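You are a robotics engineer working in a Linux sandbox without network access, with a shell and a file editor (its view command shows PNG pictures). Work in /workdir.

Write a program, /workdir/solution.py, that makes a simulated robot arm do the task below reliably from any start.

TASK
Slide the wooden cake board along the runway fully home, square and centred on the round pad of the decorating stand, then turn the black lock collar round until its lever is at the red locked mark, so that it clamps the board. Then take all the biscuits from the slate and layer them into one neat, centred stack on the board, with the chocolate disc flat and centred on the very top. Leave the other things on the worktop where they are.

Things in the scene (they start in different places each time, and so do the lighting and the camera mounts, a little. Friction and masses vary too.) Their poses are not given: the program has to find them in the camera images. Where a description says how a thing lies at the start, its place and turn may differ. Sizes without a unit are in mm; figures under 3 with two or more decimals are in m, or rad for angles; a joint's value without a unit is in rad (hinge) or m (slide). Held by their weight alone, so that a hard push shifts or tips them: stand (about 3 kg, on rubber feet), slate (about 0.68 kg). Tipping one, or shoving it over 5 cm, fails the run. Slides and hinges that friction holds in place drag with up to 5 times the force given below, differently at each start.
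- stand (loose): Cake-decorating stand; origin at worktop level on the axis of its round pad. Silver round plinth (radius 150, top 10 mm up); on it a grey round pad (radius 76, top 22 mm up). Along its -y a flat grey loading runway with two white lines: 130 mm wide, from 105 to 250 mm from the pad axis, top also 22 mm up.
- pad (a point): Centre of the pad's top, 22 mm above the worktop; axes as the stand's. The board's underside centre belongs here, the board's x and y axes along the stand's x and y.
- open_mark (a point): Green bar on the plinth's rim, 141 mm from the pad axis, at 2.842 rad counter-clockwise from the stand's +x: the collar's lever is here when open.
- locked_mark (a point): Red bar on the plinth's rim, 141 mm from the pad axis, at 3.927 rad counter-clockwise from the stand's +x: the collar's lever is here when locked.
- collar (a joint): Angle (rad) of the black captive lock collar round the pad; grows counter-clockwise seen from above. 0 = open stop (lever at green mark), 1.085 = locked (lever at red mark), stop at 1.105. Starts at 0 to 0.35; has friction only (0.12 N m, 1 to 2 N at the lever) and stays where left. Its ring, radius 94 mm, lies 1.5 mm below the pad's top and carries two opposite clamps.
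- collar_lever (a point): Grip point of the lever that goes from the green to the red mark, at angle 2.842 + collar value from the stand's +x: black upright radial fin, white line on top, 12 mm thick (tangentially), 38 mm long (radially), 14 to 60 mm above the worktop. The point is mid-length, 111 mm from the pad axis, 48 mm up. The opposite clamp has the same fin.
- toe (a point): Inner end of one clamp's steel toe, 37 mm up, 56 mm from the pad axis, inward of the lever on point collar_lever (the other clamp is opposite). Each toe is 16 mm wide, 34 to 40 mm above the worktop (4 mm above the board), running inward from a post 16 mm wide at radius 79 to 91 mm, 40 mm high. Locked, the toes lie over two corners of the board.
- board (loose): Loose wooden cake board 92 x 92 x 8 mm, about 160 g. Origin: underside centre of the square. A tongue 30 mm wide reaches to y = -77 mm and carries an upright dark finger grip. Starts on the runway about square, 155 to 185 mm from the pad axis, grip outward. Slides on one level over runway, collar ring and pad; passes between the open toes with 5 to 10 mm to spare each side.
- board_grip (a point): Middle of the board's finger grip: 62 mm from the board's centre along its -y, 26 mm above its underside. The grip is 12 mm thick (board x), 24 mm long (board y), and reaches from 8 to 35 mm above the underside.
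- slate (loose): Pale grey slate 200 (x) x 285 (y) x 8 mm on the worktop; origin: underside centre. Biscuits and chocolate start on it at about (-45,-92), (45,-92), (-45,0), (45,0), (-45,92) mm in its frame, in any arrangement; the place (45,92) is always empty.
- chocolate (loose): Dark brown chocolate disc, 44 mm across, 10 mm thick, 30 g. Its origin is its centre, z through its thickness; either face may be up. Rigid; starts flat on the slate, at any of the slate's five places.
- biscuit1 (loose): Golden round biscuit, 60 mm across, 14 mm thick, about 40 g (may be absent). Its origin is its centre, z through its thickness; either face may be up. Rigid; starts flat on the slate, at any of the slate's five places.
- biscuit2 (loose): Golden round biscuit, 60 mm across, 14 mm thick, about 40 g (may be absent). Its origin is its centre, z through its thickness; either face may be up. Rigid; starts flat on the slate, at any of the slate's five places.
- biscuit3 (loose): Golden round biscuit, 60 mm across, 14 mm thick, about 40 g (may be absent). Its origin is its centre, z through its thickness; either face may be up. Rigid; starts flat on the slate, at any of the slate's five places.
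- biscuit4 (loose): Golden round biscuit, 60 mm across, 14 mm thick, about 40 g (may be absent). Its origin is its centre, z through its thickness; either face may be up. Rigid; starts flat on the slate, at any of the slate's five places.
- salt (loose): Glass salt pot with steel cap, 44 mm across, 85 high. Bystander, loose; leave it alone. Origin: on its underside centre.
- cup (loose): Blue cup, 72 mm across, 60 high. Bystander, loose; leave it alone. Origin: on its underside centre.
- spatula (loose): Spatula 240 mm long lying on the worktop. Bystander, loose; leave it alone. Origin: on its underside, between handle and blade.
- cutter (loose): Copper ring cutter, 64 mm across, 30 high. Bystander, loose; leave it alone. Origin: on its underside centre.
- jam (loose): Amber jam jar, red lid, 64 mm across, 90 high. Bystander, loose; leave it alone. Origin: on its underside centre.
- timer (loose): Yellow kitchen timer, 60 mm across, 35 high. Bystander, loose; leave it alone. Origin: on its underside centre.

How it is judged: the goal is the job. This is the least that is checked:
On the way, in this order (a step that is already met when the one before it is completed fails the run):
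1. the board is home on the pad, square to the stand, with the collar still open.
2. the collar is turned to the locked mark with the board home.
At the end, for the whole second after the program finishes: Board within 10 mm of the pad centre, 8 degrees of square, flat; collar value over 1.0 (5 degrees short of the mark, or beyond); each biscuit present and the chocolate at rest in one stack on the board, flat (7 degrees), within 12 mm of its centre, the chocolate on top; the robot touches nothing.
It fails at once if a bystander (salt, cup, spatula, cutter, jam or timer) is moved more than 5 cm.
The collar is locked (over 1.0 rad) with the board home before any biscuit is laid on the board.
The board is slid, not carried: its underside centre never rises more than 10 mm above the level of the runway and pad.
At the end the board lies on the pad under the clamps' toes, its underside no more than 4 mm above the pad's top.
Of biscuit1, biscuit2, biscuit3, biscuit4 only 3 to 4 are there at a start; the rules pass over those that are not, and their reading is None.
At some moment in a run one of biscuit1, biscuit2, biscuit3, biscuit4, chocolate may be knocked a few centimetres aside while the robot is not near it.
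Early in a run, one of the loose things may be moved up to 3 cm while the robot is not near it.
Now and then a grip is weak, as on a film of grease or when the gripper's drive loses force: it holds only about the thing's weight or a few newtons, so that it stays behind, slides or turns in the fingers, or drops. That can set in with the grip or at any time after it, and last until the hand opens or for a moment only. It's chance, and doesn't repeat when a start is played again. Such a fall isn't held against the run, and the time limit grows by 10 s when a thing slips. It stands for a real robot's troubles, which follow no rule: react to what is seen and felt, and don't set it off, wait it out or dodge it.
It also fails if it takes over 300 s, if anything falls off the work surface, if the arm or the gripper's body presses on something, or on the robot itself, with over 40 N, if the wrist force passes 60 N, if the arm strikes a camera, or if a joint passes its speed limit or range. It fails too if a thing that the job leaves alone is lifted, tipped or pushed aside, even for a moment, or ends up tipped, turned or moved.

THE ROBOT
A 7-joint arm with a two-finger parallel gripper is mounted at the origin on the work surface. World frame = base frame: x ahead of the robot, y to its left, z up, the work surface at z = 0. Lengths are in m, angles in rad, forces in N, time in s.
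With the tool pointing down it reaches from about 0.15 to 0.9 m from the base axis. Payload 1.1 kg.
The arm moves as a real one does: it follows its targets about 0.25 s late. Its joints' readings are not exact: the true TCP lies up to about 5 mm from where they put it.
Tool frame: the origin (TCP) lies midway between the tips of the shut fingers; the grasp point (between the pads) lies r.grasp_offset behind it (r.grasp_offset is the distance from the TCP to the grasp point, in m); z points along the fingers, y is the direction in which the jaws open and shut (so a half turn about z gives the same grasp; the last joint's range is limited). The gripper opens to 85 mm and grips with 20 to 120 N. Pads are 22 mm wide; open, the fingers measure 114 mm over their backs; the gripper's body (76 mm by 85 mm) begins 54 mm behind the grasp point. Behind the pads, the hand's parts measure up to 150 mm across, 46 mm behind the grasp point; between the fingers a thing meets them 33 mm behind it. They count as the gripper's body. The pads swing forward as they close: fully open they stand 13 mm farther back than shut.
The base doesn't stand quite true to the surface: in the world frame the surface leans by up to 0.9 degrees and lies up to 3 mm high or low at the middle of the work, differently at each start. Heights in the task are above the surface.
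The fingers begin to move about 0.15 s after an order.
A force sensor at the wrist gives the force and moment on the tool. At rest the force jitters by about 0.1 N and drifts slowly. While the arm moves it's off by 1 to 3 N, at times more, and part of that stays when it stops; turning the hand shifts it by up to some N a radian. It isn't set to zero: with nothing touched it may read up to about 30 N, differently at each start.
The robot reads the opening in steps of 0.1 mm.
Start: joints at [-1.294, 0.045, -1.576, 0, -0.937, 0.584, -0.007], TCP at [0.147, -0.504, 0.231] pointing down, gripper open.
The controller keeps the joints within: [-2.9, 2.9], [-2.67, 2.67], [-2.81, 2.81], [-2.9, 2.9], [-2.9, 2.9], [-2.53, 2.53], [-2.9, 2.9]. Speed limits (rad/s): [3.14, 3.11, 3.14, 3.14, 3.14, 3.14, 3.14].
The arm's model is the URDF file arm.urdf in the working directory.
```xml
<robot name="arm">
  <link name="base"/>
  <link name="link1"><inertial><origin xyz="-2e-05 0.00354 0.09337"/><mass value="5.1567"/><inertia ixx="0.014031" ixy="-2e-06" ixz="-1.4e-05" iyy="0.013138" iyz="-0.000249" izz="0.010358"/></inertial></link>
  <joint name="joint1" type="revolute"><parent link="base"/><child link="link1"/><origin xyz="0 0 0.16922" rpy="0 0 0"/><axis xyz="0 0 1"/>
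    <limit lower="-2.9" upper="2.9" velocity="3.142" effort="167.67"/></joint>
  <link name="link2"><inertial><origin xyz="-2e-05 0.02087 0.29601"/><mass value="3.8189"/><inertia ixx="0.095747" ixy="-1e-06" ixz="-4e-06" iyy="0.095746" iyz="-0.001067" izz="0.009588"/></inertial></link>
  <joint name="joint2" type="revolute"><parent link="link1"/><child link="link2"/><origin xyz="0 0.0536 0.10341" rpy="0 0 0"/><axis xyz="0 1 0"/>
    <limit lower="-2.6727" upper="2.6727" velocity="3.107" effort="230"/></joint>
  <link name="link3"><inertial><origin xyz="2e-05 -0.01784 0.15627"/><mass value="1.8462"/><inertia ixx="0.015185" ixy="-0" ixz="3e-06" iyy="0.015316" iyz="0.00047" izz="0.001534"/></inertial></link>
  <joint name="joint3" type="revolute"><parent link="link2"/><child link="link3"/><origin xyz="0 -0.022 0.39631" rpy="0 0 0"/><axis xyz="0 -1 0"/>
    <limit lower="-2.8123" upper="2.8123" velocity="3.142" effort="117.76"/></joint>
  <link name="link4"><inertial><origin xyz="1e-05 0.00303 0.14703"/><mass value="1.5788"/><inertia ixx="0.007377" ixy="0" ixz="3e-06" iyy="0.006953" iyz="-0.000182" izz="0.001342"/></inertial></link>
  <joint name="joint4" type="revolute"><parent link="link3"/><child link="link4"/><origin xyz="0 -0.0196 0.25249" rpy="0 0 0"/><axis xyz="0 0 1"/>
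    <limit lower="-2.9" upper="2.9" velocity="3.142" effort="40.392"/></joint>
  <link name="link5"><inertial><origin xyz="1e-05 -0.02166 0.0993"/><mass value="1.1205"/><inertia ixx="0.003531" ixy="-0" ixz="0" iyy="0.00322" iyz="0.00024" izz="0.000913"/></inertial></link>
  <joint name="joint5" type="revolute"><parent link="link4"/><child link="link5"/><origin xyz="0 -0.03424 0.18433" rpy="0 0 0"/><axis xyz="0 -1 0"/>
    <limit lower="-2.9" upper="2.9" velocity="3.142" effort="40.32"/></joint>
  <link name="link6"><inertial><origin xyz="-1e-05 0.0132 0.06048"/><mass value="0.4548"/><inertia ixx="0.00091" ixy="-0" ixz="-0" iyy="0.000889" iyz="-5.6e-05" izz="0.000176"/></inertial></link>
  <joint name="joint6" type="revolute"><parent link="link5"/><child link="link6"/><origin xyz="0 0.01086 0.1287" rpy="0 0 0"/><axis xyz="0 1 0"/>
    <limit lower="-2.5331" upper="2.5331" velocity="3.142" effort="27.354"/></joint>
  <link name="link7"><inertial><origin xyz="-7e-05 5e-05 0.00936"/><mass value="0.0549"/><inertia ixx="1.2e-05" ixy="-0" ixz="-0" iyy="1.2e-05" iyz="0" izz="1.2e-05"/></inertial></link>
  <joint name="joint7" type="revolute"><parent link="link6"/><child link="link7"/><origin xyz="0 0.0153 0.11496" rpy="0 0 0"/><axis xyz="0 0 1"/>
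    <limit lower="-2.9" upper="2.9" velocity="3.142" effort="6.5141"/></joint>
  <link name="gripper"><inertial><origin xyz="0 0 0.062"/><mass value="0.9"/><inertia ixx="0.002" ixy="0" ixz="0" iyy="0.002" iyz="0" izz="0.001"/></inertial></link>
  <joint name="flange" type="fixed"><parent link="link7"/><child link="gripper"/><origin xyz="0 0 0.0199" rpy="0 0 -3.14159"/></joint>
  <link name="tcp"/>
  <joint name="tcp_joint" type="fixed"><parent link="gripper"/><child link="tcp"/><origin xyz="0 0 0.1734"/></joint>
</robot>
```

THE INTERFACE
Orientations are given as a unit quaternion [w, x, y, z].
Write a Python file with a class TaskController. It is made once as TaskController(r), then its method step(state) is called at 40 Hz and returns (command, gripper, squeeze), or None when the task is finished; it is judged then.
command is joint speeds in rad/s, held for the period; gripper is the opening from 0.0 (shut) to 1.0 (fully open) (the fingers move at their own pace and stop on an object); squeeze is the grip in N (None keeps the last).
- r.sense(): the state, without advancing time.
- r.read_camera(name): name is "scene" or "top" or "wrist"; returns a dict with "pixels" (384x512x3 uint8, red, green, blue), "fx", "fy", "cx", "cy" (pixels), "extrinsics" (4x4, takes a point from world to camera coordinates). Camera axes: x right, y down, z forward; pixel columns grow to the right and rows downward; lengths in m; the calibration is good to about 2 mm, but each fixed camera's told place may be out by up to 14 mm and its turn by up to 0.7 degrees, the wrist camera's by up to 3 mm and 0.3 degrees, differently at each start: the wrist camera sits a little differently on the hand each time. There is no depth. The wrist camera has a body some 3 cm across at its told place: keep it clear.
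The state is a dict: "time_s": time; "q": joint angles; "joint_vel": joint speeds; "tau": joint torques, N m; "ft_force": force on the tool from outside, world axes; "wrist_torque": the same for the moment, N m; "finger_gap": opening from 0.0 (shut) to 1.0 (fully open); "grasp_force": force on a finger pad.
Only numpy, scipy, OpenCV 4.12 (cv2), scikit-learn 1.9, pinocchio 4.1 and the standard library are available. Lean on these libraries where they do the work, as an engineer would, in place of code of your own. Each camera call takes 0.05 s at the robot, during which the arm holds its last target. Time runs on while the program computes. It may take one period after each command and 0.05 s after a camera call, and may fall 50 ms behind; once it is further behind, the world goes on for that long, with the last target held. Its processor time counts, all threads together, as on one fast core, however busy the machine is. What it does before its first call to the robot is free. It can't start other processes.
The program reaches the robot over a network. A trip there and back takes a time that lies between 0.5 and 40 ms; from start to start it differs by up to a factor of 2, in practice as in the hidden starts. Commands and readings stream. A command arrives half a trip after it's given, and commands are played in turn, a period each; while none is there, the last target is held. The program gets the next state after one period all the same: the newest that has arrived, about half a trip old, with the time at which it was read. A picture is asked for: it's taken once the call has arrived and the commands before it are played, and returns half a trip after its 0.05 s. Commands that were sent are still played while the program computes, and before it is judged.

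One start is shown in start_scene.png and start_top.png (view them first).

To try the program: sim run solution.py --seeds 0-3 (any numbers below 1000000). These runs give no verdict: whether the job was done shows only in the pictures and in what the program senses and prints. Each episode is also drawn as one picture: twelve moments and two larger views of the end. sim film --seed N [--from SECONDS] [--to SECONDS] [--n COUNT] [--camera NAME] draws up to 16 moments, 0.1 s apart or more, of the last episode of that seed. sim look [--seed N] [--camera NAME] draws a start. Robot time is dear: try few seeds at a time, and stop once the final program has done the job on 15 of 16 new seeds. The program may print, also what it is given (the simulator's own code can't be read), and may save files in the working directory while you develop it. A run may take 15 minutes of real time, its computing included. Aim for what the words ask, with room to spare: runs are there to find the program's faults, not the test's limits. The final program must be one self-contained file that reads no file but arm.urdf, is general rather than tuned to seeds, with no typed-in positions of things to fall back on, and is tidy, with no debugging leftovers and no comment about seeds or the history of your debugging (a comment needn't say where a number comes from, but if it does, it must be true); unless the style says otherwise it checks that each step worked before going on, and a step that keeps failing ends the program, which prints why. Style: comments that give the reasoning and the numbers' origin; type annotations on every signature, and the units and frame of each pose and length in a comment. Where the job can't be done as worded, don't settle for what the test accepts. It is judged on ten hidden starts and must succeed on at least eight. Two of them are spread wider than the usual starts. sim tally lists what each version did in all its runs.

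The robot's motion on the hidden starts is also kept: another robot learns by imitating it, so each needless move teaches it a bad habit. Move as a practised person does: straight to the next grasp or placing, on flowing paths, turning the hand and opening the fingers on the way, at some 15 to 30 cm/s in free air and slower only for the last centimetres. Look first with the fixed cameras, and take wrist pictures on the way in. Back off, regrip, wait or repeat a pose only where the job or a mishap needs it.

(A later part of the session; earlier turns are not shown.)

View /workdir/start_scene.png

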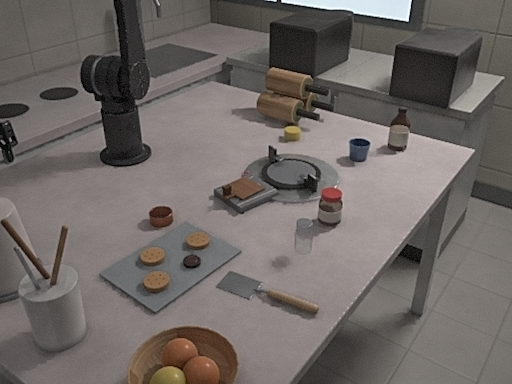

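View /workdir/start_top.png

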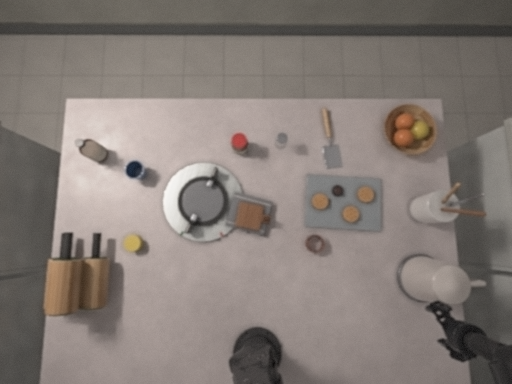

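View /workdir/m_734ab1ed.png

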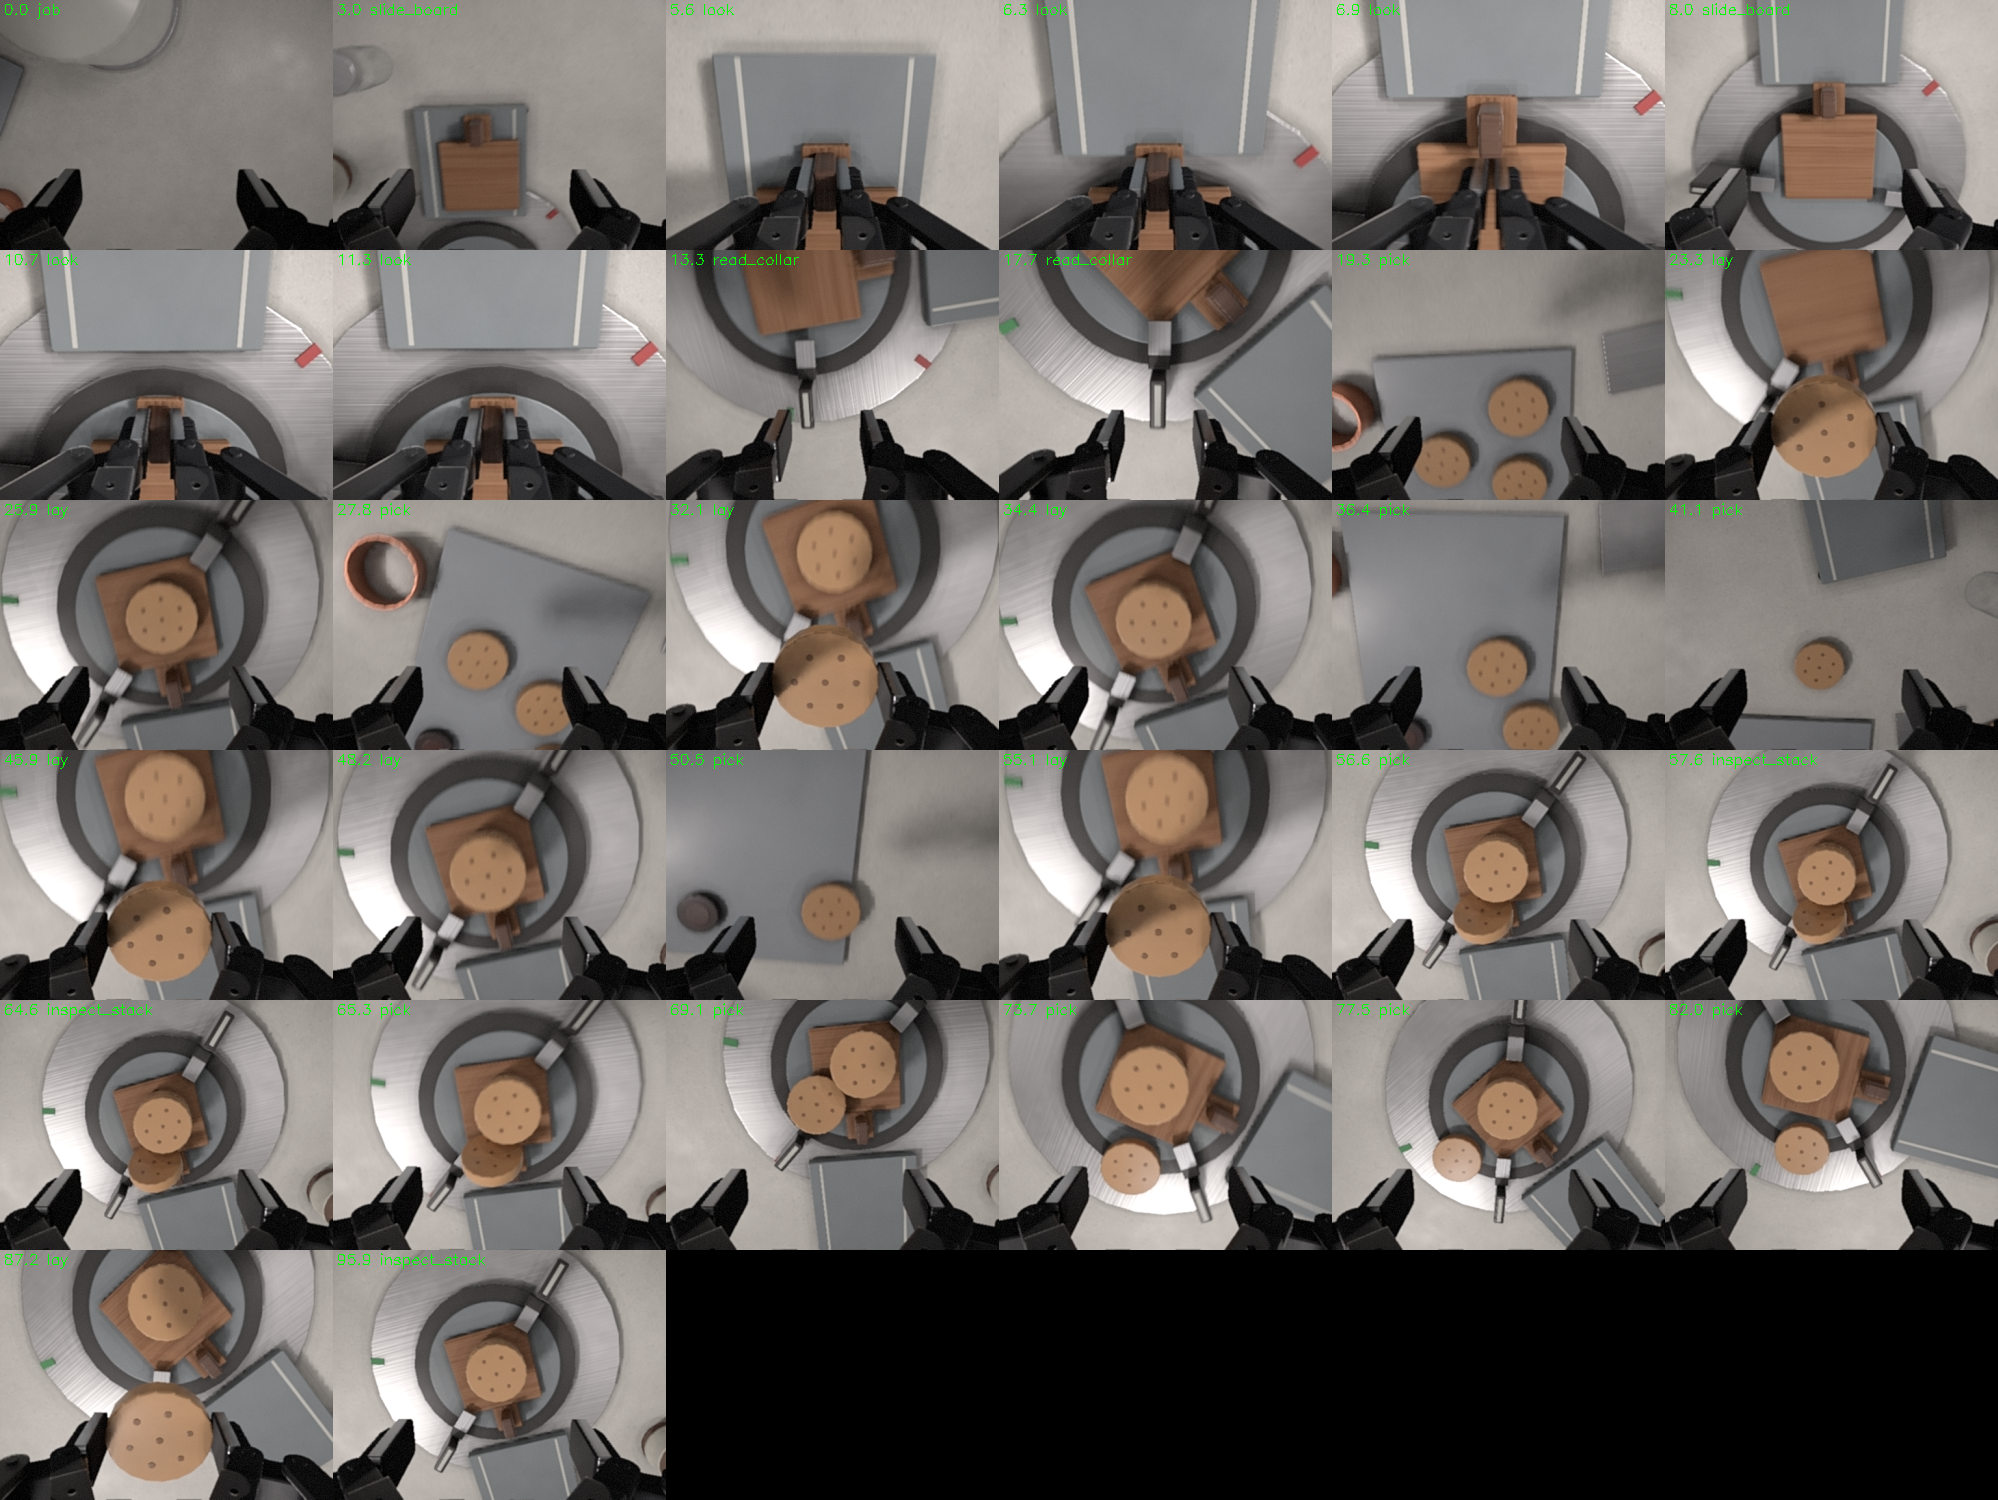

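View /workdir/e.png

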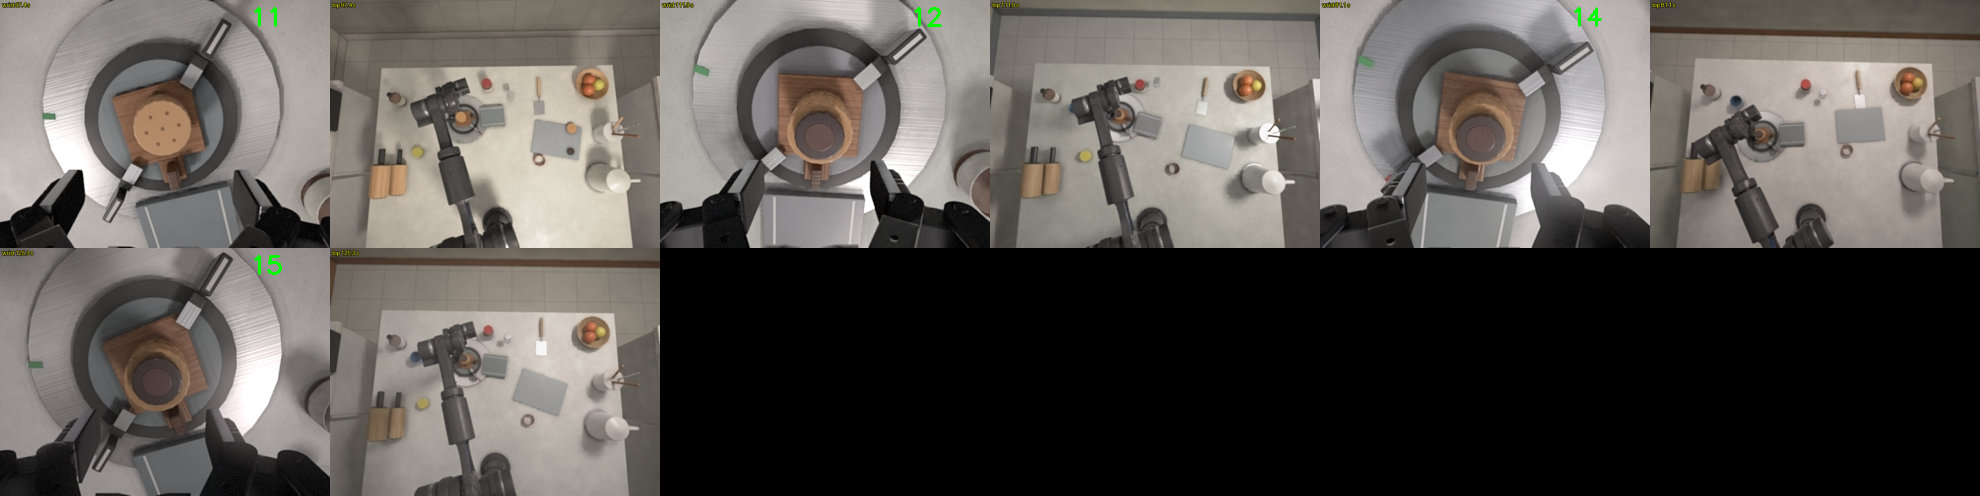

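```bash
cd /workdir && wc -l dev/?_*.py && cat dev/a_head.py && cat dev/c_motion.py
```

```bash
cd /workdir && sed -n 1,400p dev/d_task.py
```

```bash
cd /workdir && sed -n 401,900p dev/d_task.py
```

```bash
cd /workdir && sed -n 1,330p dev/b_vision.py
```

```bash
cd /workdir && sed -n 331,700p dev/b_vision.py; sim tally
```

```text
  118 dev/a_head.py
  439 dev/b_vision.py
  119 dev/c_motion.py
  832 dev/d_task.py
 1508 total
"""Slide the cake board home, lock the collar, and stack the biscuits and the chocolate.

The top camera finds things roughly; wrist pictures taken on the way in measure them against the
fingers, which cancels the errors of the joint readings and the lean of the worktop. The hand's
path is a sum of overlapping smooth strokes, so a correction blends into a move under way.

Units are m, rad, s and N, and positions are in the world frame, unless a comment says otherwise.
A hand pose is (x, y, z, yaw) of the TCP with the tool pointing down; yaw is the heading of the
tool's x axis (the camera's side). An object pose is (x, y, z, yaw) of its origin, lying level.
"""
from __future__ import annotations

from dataclasses import dataclass, replace
from typing import Any, Callable, Generator

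import cv2
import numpy as np
import pinocchio as pin
from scipy.optimize import least_squares

cv2.setNumThreads(1)  # All threads' time counts, so more of them only add overhead.

Array = np.ndarray
Steps = Generator[None, None, Any]  # A routine that yields once per control period.

# ---- Sizes from the task description (m, rad). Heights are above the worktop. ----
PAD_RADIUS, PAD_TOP = 0.076, 0.022
RING_RADIUS, RING_TOP = 0.094, 0.0205
LEVER_RADIUS, LEVER_TOP, LEVER_THICKNESS = 0.111, 0.060, 0.012
LEVER_OPEN, COLLAR_LOCKED = 2.842, 1.085  # Lever's angle in the stand's frame; collar's value.
BOARD_HALF, BOARD_THICKNESS = 0.046, 0.008
TONGUE_HALF, TONGUE_END = 0.015, -0.077  # Board frame.
GRIP_Y, GRIP_THICKNESS, GRIP_TOP = -0.062, 0.012, 0.035  # Board frame.
BISCUIT_COUNT = (3, 4)  # The least and the most that there can be.
MAX_OPENING, FINGER_THICKNESS, PAD_HALF_WIDTH = 0.085, 0.0145, 0.011

# ---- Details measured in wrist pictures (m). ----
LINE_X, LINE_Y, LINE_WIDTH = 0.050, (-0.2475, -0.1075), 0.003  # The runway's white lines, stand frame.
PRICK_RADIUS = 0.017  # A biscuit has a prick in the middle and six on a circle of this radius.
BOSS_RADIUS = 0.0131  # The chocolate's redder middle.
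# Camera-side inner corner of an open fingertip, tool frame: the mean over many starts.
OPEN_TIP = np.array([0.011, 0.0428, -0.013])


@dataclass(frozen=True)
class Kind:
    """A kind of piece to stack."""
    name: str
    radius: float  # m
    thickness: float  # m


BISCUIT = Kind("biscuit", 0.030, 0.014)
CHOCOLATE = Kind("chocolate", 0.022, 0.010)


@dataclass(eq=False)
class Piece:
    """A biscuit or the chocolate as it was seen."""
    kind: Kind
    top: Array  # Centre of the upper face (m, world).
    normal: Array  # Unit normal of the upper face (world).
    exact: bool = False  # Whether its height is good to a millimetre or so.
    disturbed: bool = False  # Dropped or jostled since it was seen, so that its place is a guess.

    @property
    def centre(self) -> Array:
        """The piece's centre (m, world)."""
        return self.top - self.normal * self.kind.thickness / 2

    @property
    def tilt(self) -> float:
        """Angle from lying flat (rad)."""
        return float(np.arccos(min(self.normal[2], 1.0)))


UP = np.array([0.0, 0.0, 1.0])


def wrap(angle: Any, period: float = 2 * np.pi) -> Any:
    """The angle (rad) brought within half a period of zero."""
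    return (angle + period / 2) % period - period / 2


def heading(angle: Any) -> Array:
    """Level unit vector(s) at the angle(s) (rad) from +x."""
    return np.stack([np.cos(angle), np.sin(angle), np.zeros_like(angle)], -1)


def turned(vectors: Any, yaw: float) -> Array:
    """Vectors (..., 3) turned about z by yaw (rad)."""
    c, s = np.cos(yaw), np.sin(yaw)
    return np.asarray(vectors) @ np.array([[c, s, 0.0], [-s, c, 0.0], [0.0, 0.0, 1.0]])


def placed(points: Any, pose: Array) -> Array:
    """Points (m) given in an object's frame, in the world."""
    return turned(points, pose[3]) + pose[:3]


def apart(a: Array, b: Array) -> float:
    """Level distance (m) between two points or poses."""
    return float(np.hypot(*(a[:2] - b[:2])))


def rim_points(centre: Array, radius: float, count: int = 24) -> Array:
    """Points (m) on a level circle."""
    return centre + radius * heading(np.linspace(0, 2 * np.pi, count, endpoint=False))


def tip_setback(opening: float) -> float:
    """How far (m) the fingertips stand behind the TCP at an opening (m).

    The pads swing on an arc, from 0 when shut to the stated 13 mm when fully open.
    """
    return 0.013 * (opening / MAX_OPENING) ** 2.6


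# ============================================ Motion ============================================

PERIOD = 0.025  # s
CRUISE_SPEED, TURN_SPEED = 0.28, 1.7  # m/s, rad/s
RAMP = 0.55  # s to reach cruising speed
JOINT_SPEED_CAP = 2.5  # rad/s, 80 % of the limits


def progress(elapsed: float, duration: float) -> float:
    """Share of a stroke done after `elapsed` (s): cosine ramps, with a steady speed between."""
    ramp = min(RAMP, duration / 2)

    def ramped(time: float) -> float:
        """Distance, in seconds at full speed, covered by one ramp and the cruise after it."""
        within = min(max(time, 0.0), ramp)
        return (within - ramp / np.pi * np.sin(np.pi * within / ramp)) / 2 + max(time - ramp, 0.0)

    elapsed = min(elapsed, duration)
    return (ramped(elapsed) - ramped(elapsed - duration + ramp)) / (duration - ramp)


@dataclass(eq=False)
class Stroke:
    """One smooth part of the hand's path."""
    offset: Callable[[float], Array]  # Time since its start (s) -> change of hand pose (m, rad).
    start: float  # s on the path's clock
    duration: float  # s


class Path:
    """The hand pose that is asked for, as a sum of strokes, and the joint speeds that follow it."""

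    def __init__(self, joints: Array) -> None:
        self.model = pin.buildModelFromUrdf("arm.urdf")
        self.data = self.model.createData()
        self.tcp = self.model.getFrameId("tcp")
        self.joints = np.array(joints, float)  # The targets (rad) that the sent speeds add up to.
        # The spare joint is used up by bending wrist and elbow in the ratio they start in, so
        # that both straighten together for a long reach.
        self.bend = np.array([0, 0, -self.joints[4] / self.joints[2], 0, 1, 0, 0])
        self.base = self.hand_pose(self.joints, 0.0)  # Hand pose with all finished strokes in it.
        self.strokes: list[Stroke] = []
        self.clock = 0.0  # s of commands sent

    def tool(self, joints: Array) -> Array:
        """Tool-to-world transform (m) at the joint angles (rad)."""
        pin.framesForwardKinematics(self.model, self.data, np.asarray(joints))
        return self.data.oMf[self.tcp].homogeneous.copy()

    def hand_pose(self, joints: Array, near_yaw: float) -> Array:
        """Hand pose at the joint angles (rad), its yaw within half a turn of near_yaw (rad)."""
        tool = self.tool(joints)
        return np.append(tool[:3, 3], near_yaw + wrap(np.arctan2(tool[1, 0], tool[0, 0]) - near_yaw))

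    def at(self, clock: float) -> Array:
        """Hand pose asked for at a time (s) on the path's clock."""
        return self.base + sum(s.offset(min(max(clock - s.start, 0.0), s.duration)) for s in self.strokes)

    @property
    def goal(self) -> Array:
        """Hand pose at which the path ends."""
        return self.at(np.inf)

    @property
    def time_left(self) -> float:
        """Time (s) until the last stroke is sent."""
        return max((s.start + s.duration - self.clock for s in self.strokes), default=0.0)

    def curve(self, shape: Callable[[float], Array], duration: float, delay: float = 0.0) -> None:
        """Add a stroke; shape maps 0..1 to a change of hand pose. Times in s."""
        self.strokes.append(Stroke(lambda time: shape(progress(time, duration)), self.clock + delay, duration))

    def shift(self, change: Any, duration: float, delay: float = 0.0) -> None:
        """Add a straight stroke that changes the hand pose by (x, y, z, yaw). Times in s."""
        change = np.array(change, float)
        self.curve(lambda share: share * change, duration, delay)

    def steer(self, goal: Array, least: float = 0.4, delay: float = 0.0) -> float:
        """Add the level stroke that ends the path at goal's x, y and yaw; returns its duration (s)."""
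        change = (goal - self.goal) * [1, 1, 0, 1]
        cruise = max(np.hypot(*change[:2]) / CRUISE_SPEED, abs(change[3]) / TURN_SPEED)
        duration = max(least, cruise + RAMP if cruise > RAMP else 2 * np.sqrt(cruise * RAMP))
        self.shift(change, duration, delay)
        return duration

    def brake(self, duration: float = 0.3) -> None:
        """Drop the rest of the path and slow to a stop within the duration (s)."""
        here = self.at(self.clock)
        speed = (here - self.at(self.clock - PERIOD)) / PERIOD
        self.base = here
        self.strokes = [Stroke(lambda time: speed * (time - time ** 2 / (2 * duration)), self.clock, duration)]

    def restart(self, pose: Array) -> None:
        """Drop the path and go back to a hand pose close by: the targets run ahead of the arm."""
        self.base, self.strokes = self.at(self.clock), []
        self.shift(pose - self.base, 0.1)

    def advance(self) -> Array:
        """Move the clock on by a period and return the joint speeds (rad/s) for it."""
        self.clock += PERIOD
        for stroke in [s for s in self.strokes if s.start + s.duration <= self.clock]:
            self.base = self.base + stroke.offset(stroke.duration)
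            self.strokes.remove(stroke)
        pose = self.at(self.clock)
        rotation = np.column_stack([heading(pose[3]), heading(pose[3] - np.pi / 2), -UP])
        joints = self.joints.copy()
        for _ in range(2):  # Damped Newton steps; two are plenty from the last period's solution.
            tool = self.tool(joints)
            error = np.r_[pose[:3] - tool[:3, 3], pin.log3(rotation @ tool[:3, :3].T), -self.bend @ joints]
            jacobian = np.vstack([pin.computeFrameJacobian(
                self.model, self.data, joints, self.tcp, pin.LOCAL_WORLD_ALIGNED), self.bend])
            joints += np.linalg.solve(jacobian.T @ jacobian + 1e-4 * np.eye(7), jacobian.T @ error)
        joints = np.clip(joints, self.model.lowerPositionLimit + 0.05, self.model.upperPositionLimit - 0.05)
        speeds = (joints - self.joints) / PERIOD
        speeds /= max(1.0, np.abs(speeds).max() / JOINT_SPEED_CAP)
        self.joints += speeds * PERIOD
        return speeds
```

```text
# =========================================== The job ===========================================

SQUEEZE = 22.0  # N: ample for 160 g, yet a jammed thing slips before the wrist's 60 N limit.
TRAVEL_HEIGHT = 0.115  # m of fingertip above the worktop; the tallest bystander is 0.09 m.
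LOOK_HEIGHT = 0.16  # m; from here the wrist camera takes in the whole runway.
FIN_OPENING = 0.040  # m, for the 12 mm grip and lever: 14 mm to spare on each side.
PIECE_MARGIN = 0.009  # m between each open pad and a piece.
TIP_REACH = 0.002  # m by which the tips touched sooner than the pictures foretold, in trials.
TIP_CLEARANCE = 0.0025  # m between the fingertips and what a gripped piece lies on.
# By how much friction kept things short of their targets in trials: the lowered hand and the sliding
# board (m), and the collar (rad), whose stop lies 0.02 rad past the mark.
DESCENT_SHORTFALL, SLIDE_SHORTFALL, COLLAR_SHORTFALL = 0.001, 0.0015, 0.007
CREEP_SPEED = 0.012  # m/s; in trials a touch at this speed peaked at about 22 N.
CREEP = 0.014  # m to creep where a touch may come: a finger might land on another biscuit.
TOUCH_FORCE = 6.0  # N, twice the sensor's stated error in motion.
HOME_SHIFT, HOME_TURN = 0.002, 0.02  # m, rad: the board is steered until it is this close.
FLAT = 0.17  # rad; a level biscuit seen from straight above can seem to lean by 0.1.
NEAT = 0.006  # m from the board's centre, half of what is allowed; beyond it a piece is laid again.
STACK_VIEW = 0.060  # m short of the stack: the camera is over it and a held piece does not hide it.
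SLATE_SPAN = 0.24  # m: the slate's places are at most 0.21 apart, and a knock adds a little.
TRIES = 4  # For one step, before the program gives up.


class Setback(Exception):
    """A step did not work, but may on another try."""


class GiveUp(Exception):
    """The job cannot go on."""


class TaskController:
    """Does the job as one routine, which yields whenever it waits for the next period."""

    def __init__(self, r: Any) -> None:
        self.robot = r
        self.state = r.sense()
        self.path = Path(self.state["q"])
        self.opening = MAX_OPENING  # m, as ordered
        self.held: Kind | None = None  # The piece whose loss interrupts any wait.
        self.mount = np.eye(4)  # Tool to wrist camera, as told.
        self.mount_error = np.zeros(3)  # m, camera frame
        self.top_error = np.zeros(3)  # m, world: what the wrist camera sees, less what the top one sees.
        self.stand = np.zeros(4)  # Object pose; its z is the worktop's height there.
        self.stand_measured = False  # Whether the wrist camera has seen it yet.
        self.board = np.zeros(4)  # Object pose.
        self.collar = 0.0  # rad
        self.biscuits = 0  # How many there are,
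        self.layers = 0  # and how many of them lie neatly in the stack.
        self.stack_top = 0.0  # m, world z
        self.slate = np.zeros(3)  # Middle (m, world) of the biscuits as they first lay.
        self.loose: list[Piece] = []  # Pieces still to be stacked.
        self.vacated: list[Array] = []  # Places (m, world) on the slate that pieces were taken from.
        # Places (m, as the top camera has them) of other things that look like pieces from above:
        self.lookalikes: list[Array] = []  # those away from the slate at the start,
        self.phantoms: list[Array] = []  # and those where the wrist camera then found none.
        self.clutter = np.zeros((0, 3))  # Points (m, world) of other coloured things.
        self.routine = self.job()

    def step(self, state: dict) -> tuple[Array, float, float] | None:
        """Joint speeds (rad/s), opening (0..1) and squeeze (N) for one period; None at the end."""
        self.state = state
        try:
            next(self.routine)
        except StopIteration:
            return None
        except GiveUp as reason:
            print(f"Stopped: {reason}")
            return None
        return self.path.advance(), self.opening / MAX_OPENING, SQUEEZE

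    def job(self) -> Steps:
        """The whole task."""
        yield from self.survey()
        yield from self.persist("clamp the board", self.clamp_board)
        for _ in range(3 * (self.biscuits + 1)):  # Enough to build the stack three times over.
            if (yield from self.persist("stack the next piece", self.stack_next, 2 * TRIES)):
                print(f"Done: board clamped, {self.layers} biscuits and the chocolate stacked.")
                return
        raise GiveUp("the stack keeps coming apart")

    def persist(self, aim: str, attempt: Callable[[], Steps], tries: int = TRIES) -> Steps:
        """Repeat an attempt until it works and return its result, or give up after so many tries."""
        for _ in range(tries):
            try:
                return (yield from attempt())
            except Setback as reason:
                print(f"{self.state['time_s']:.1f} s: {reason}")
        raise GiveUp(f"could not {aim} in {tries} tries")

    # ---- Senses ----

    @property
    def hand(self) -> Array:
        """Hand pose by the joint readings."""
        return self.path.hand_pose(self.state["q"], self.path.base[3])

    @property
    def gap(self) -> float:
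        """Opening of the fingers (m)."""
        return self.state["finger_gap"] * MAX_OPENING

    @property
    def force(self) -> Array:
        """Wrist force (N, world); only its changes mean anything, as it is not zeroed."""
        return np.array(self.state["ft_force"])

    def wrist_view(self) -> View:
        """A wrist picture, corrected for the camera's mount, with the hand masked out."""
        shot = self.robot.read_camera("wrist")
        view = View(shot, self.mount_error)
        view.tool = np.linalg.inv(shot["extrinsics"]) @ self.mount
        view.hide_hand(self.gap)
        return view

    def survey(self) -> Steps:
        """Before moving: calibrate the wrist camera on the fingers and find everything from above."""
        shot = self.robot.read_camera("wrist")
        view = View(shot, np.zeros(3))
        view.tool = self.path.tool(self.state["q"])
        self.mount = np.asarray(shot["extrinsics"]) @ view.tool
        shift = mount_shift(view)
        if shift is not None:  # Otherwise the told place has to do: it is good to 3 mm.
            self.mount_error = shift
        view = View(self.robot.read_camera("top"), np.zeros(3))
        self.spot_stand(view)
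        plan = self.top_plan(view)
        biscuits = [piece.top for piece in spot_biscuits(plan)]
        if not biscuits:
            raise GiveUp("no biscuits are in sight")
        middle = np.median(biscuits, axis=0)  # The median passes over a look-alike or two.
        self.slate = np.mean([top for top in biscuits if apart(top, middle) < SLATE_SPAN] or [middle], axis=0)
        self.lookalikes = [piece.top for piece in spot_biscuits(plan) + spot_chocolates(plan)
                           if apart(piece.top, self.slate) > SLATE_SPAN]
        yield from self.spot_loose(view)
        self.biscuits = int(np.clip(sum(piece.kind is BISCUIT for piece in self.loose), *BISCUIT_COUNT))

    def top_plan(self, view: View) -> Plan:
        """The top view of all that the arm reaches in front of it, at the height of pad and biscuits."""
        return Plan(view, np.array([0.45, 0.0, PAD_TOP]), (0.42, 0.66), 0.004)

    def spot_stand(self, view: View) -> None:
        """Set the stand, board and collar roughly from a top view."""
        pad = spot_pad(self.top_plan(view))
        board = None if pad is None else spot_board(view, pad, 0.2)
        if board is None:
            raise GiveUp("the stand and its board are not in sight")
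        yaw = np.arctan2(*(pad - board)[1::-1]) - np.pi / 2
        self.board, self.stand = np.append(board, yaw), np.append(pad - PAD_TOP * UP, yaw)
        # The lever's heading is good to a few degrees even though the stand's yaw is still rough.
        self.collar = spot_collar(view, self.stand)

    def spot_loose(self, view: View, searching: bool = False) -> Steps:
        """Renew the loose pieces and the clutter from a top view.

        Only the slate and the places of known pieces count, and in a search also a strip along
        the way to the stand. That keeps the hand away from look-alikes among the tall things.
        """
        def likely(piece: Piece) -> bool:
            """Whether a spotted piece is worth going to."""
            route = np.linspace(self.slate, self.board[:3], 20)
            return (apart(piece.top, self.board) > 0.09
                    and all(apart(piece.top, place) > 0.025 for place in self.lookalikes + self.phantoms)
                    and (apart(piece.top, self.slate) < SLATE_SPAN
                         or (searching and min(apart(piece.top, place) for place in route) < 0.2)
                         or any(apart(piece.top, known.top) < 0.07 for known in self.loose)))

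        plan = self.top_plan(view)
        yield
        spotted = list(filter(likely, spot_biscuits(plan)))
        yield
        spotted += list(filter(likely, spot_chocolates(plan)))[:1]
        coloured = plan.points[(np.abs(plan.warm) > 0.055) & (plan.seen > 0)]
        for piece in spotted:
            coloured = coloured[np.linalg.norm(coloured - piece.top, axis=1) > piece.kind.radius + 0.010]
            piece.top = piece.top + self.top_error
        coloured = coloured + self.top_error
        self.clutter = coloured[np.linalg.norm(coloured[:, :2] - self.board[:2], axis=1) > 0.1]
        # What lies by the stack is known better from the wrist camera, and the hand hides it from above.
        by_stack = [piece for piece in self.loose if apart(piece.top, self.board) < 0.15]
        self.loose = spotted
        self.note(by_stack)

    def refit_stand(self, view: View) -> bool:
        """Refine stand and board in a wrist view; whether the board was seen near where it is known."""
        stand = track_stand(view, self.stand)
        if stand is not None:
            self.board += stand - self.stand
            self.stand = stand
        # The stand's large outline gives a better height than the board's own.
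        self.board[2] = self.stand[2] + PAD_TOP
        # A weak grip lets the board fall behind, along its own y.
        board = find_board(view, shifts_of(self.board, [0.0], np.arange(-0.03, 0.031, 0.002)), 1e-4)
        if board is not None:
            self.board = board
        return board is not None

    def board_is_home(self) -> bool:
        """Whether the board is centred and square, to about 60 % of what is allowed."""
        return apart(self.board, self.stand) < 0.006 and abs(self.board[3] - self.stand[3]) < 0.085

    # ---- Basic moves ----

    def until(self, condition: Callable[[], bool], timeout: float = 6.0) -> Steps:
        """Wait for a condition; returns False if the timeout (s) comes first. Watches a held piece."""
        end = self.path.clock + timeout
        while not condition():
            if self.held is not None and self.gap < 2 * self.held.radius - 0.005:
                self.lose_piece()
            if self.path.clock >= end:
                return False
            yield
        return True

    def arrived(self, within: float = 0.0025) -> bool:
        """Whether the whole path is sent and the arm has followed it to within a distance (m)."""
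        return not self.path.strokes and np.linalg.norm((self.hand - self.path.base)[:3]) < within

    def settle(self) -> Steps:
        """Wait for the arm to catch up with the end of the path."""
        yield from self.until(self.arrived, self.path.time_left + 0.6)

    def travel(self, goal: Array) -> None:
        """Head for a hand pose in free air, rising first if the hand is down among things."""
        if self.path.strokes and apart(self.path.goal, goal) > 0.03:
            self.path.brake()
        rise = goal[2] - self.path.goal[2]
        lift = 0.35 + abs(rise) / 0.25
        # The level stroke starts gently at half height, so the hand is up before it has gone 1 cm.
        duration = self.path.steer(goal, delay=lift / 2 if rise > 0.01 else 0.0)
        self.path.shift([0, 0, rise, 0], lift if rise > 0 else max(lift, duration))

    def descend(self, goal: Array, creep: float = 0.0, within: float = 0.004) -> Steps:
        """Blend into a hand pose from above; returns False if something is touched on the way.

        The arm is stiff and late, so a touch is only harmless when creeping: where one may come,
        the last `creep` (m) are crept. The wait ends `within` (m) of the goal, since the arm
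        covers most of that before the fingers answer an order.
        """
        level = max(self.path.time_left, self.path.steer(goal))
        drop = max(self.path.goal[2] - goal[2] - creep, 0.0)
        duration = RAMP + drop / 0.25
        # The level motion ends within the first half of the drop, while the hand is still high.
        delay = max(level - 0.4 * duration, 0.0)
        self.path.shift([0, 0, -drop, 0], duration, delay)
        if creep:
            rest = goal[2] - self.path.goal[2]
            self.path.shift([0, 0, rest, 0], RAMP + abs(rest) / CREEP_SPEED, delay + duration - RAMP)
        free = self.force[2]

        def touched() -> bool:
            """Whether something pushes the hand up."""
            return self.force[2] - free > TOUCH_FORCE

        yield from self.until(lambda: self.arrived(within) or touched(), self.path.time_left + 0.6)
        if touched():
            self.path.restart(self.hand)
            return False
        return True

    def grip(self, width: float, what: str) -> Steps:
        """Close on a thing of this width (m), or open again and raise a Setback."""
        # The fingers stop a little past the width: shut on nothing, they would swing into the support.
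        before, self.opening = self.opening, max(width - 0.012, 0.0)
        yield from self.until(lambda: self.state["grasp_force"] > 0.5 * SQUEEZE
                              and self.gap < width + 0.003, 1.0)
        if abs(self.gap - width) > 0.004:
            gap = self.gap
            yield from self.release(before)
            raise Setback(f"the fingers closed to {1000 * gap:.0f} mm, not on the {what}")

    def relax(self) -> None:
        """After gripping something that cannot give way downward, stop asking for the last millimetre.

        Friction holds the joints that far short, and would add it as pressure once they move again.
        """
        self.path.shift([0, 0, self.hand[2] + 0.0002 - self.path.goal[2], 0], 0.2)

    def comply(self, push: Array) -> None:
        """Give way for one period to an unwanted force (N, world).

        Trials showed about 9 N/mm of stiffness and 0.3 s of lag, for which 0.25 mm/s per N is stable.
        """
        self.path.base[:3] += 0.00025 * PERIOD * push

    def release(self, opening: float) -> Steps:
        """Open to this width (m), and wait until the pads are clear of what they held."""
        clear = min(self.gap + 0.004, opening - 0.002)
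        self.held, self.opening = None, opening
        yield from self.until(lambda: self.gap > clear, 1.0)

    # ---- Board and collar ----

    def clamp_board(self) -> Steps:
        """Slide the board home and lock the collar."""
        yield from self.persist("slide the board home", self.slide_board)
        if not (yield from self.persist("lock the collar", self.lock_collar)):
            raise Setback("the board is not home after all")

    def board_grasp(self, board: Array) -> Array:
        """Hand pose for the finger grip of a board at this pose, the tips 6 mm above its tongue.

        The camera is on the outer side: that is the shorter turn, and it looks along the runway.
        """
        return np.append(placed([0, GRIP_Y, BOARD_THICKNESS + 0.006], board), board[3] - np.pi / 2)

    def slide_board(self) -> Steps:
        """One attempt at gripping the board and sliding it home."""
        hover = self.board_grasp(self.board)
        hover[2] = self.stand[2] + LOOK_HEIGHT
        self.travel(hover)
        self.opening = MAX_OPENING
        yield from self.until(lambda: np.linalg.norm((self.hand - hover)[:3]) < 0.04)
        yield from self.locate_board(self.wrist_view())
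        self.opening = FIN_OPENING
        if not (yield from self.descend(self.board_grasp(self.board))):
            raise Setback("the hand touched something on its way to the board's grip")
        free = self.force
        yield from self.grip(GRIP_THICKNESS, "board's grip")
        self.relax()
        try:
            yield from self.steer_board(free)
        except Setback:
            yield from self.release(FIN_OPENING)
            raise
        yield from self.release(FIN_OPENING)

    def locate_board(self, view: View) -> Steps:
        """Measure board and stand in a wrist view, searching widely: either may have been moved."""
        board = spot_board(view, self.board[:3], 0.07)
        if board is not None:
            board = find_board(view, turns_of(np.append(board, self.board[3]), np.arange(-0.7, 0.7, 0.04)), 0.005)
        if board is None:
            raise Setback("the wrist camera does not see the board")
        self.board = board
        yield
        stand = track_stand(view, self.stand) if self.stand_measured else find_stand(view, board)
        if stand is None:
            raise Setback("the wrist camera does not see the stand")
        if not self.stand_measured:
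            self.top_error = stand[:3] - self.stand[:3]
            self.collar += self.stand[3] - stand[3]  # The top view gave the lever's heading.
        self.stand, self.stand_measured = stand, True
        self.refit_stand(view)

    def steer_board(self, free: Array) -> Steps:
        """Slide the gripped board home, watching it. free is the force (N) with nothing touched."""
        # The jaws have centred and squared the grip; only its place along the pads is as it was.
        along = turned(self.board[:3] - self.hand[:3], -self.hand[3])[0]
        in_hand = np.array([along, 0.0, 0.0, np.pi / 2])  # Board pose in the hand's level frame.

        def home_hand() -> Array:
            """Hand pose that puts the board home."""
            yaw = self.stand[3] - in_hand[3]
            return np.append(placed([0, SLIDE_SHORTFALL, 0], self.stand) - turned(in_hand[:3], yaw), yaw)

        def slide(done: Callable[[], bool]) -> Steps:
            """Follow the path until done, pressing lightly so that the board stays on the surface."""
            end = self.path.clock + self.path.time_left + 0.6
            while not done() and self.path.clock < end:
                push = self.force - free
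                self.comply((push[2] - 2.5) * UP)
                if np.hypot(*push[:2]) > 18.0 or self.gap < GRIP_THICKNESS - 0.005:
                    self.path.restart(self.hand)
                    self.board[:2] = placed(in_hand[:3], self.hand)[:2]
                    raise Setback("the board jammed or slipped out of the fingers")
                yield

        def look() -> None:
            """Measure the stand, and how the board sits in the hand."""
            view = self.wrist_view()
            hand = np.append(view.tool[:3, 3], np.arctan2(view.tool[1, 0], view.tool[0, 0]))
            hand[3] = self.path.base[3] + wrap(hand[3] - self.path.base[3])
            self.board = np.append(placed(in_hand[:3], hand), hand[3] + in_hand[3])
            if self.refit_stand(view):
                seen = np.append(turned(self.board[:3] - hand[:3], -hand[3]), self.board[3] - hand[3])
                # So little of the board shows that the jaws are trusted for its turn, up to 0.04 rad.
                axes = [0] if abs(seen[3] - np.pi / 2) < 0.04 else [0, 1, 3]
                in_hand[:] = [0.0, 0.0, 0.0, np.pi / 2]
                in_hand[axes] = seen[axes]

        # Square up and centre on the runway in the first half, well before the board meets the toes.
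        change = home_hand() - self.path.goal
        forward = heading(self.stand[3] + np.pi / 2)
        forward = np.append(forward * (forward @ change[:3]), 0.0)
        duration = RAMP + np.linalg.norm(forward) / 0.12
        self.path.shift(forward, duration)
        self.path.steer(home_hand(), duration / 2)
        for remaining in (0.12, 0.04):  # m from home: before the toes, and in time for the last stretch.
            if apart(self.hand, self.path.goal) > remaining:
                yield from slide(lambda: apart(self.hand, self.path.goal) < remaining)
                look()
                self.path.steer(home_hand())
        for _ in range(TRIES):
            yield from slide(lambda: not self.path.strokes and apart(self.hand, self.path.base) < 0.0025)
            look()
            error = home_hand() - self.path.goal
            if np.hypot(*error[:2]) < HOME_SHIFT and abs(error[3]) < HOME_TURN:
                return
            self.path.steer(home_hand(), 0.6)
```

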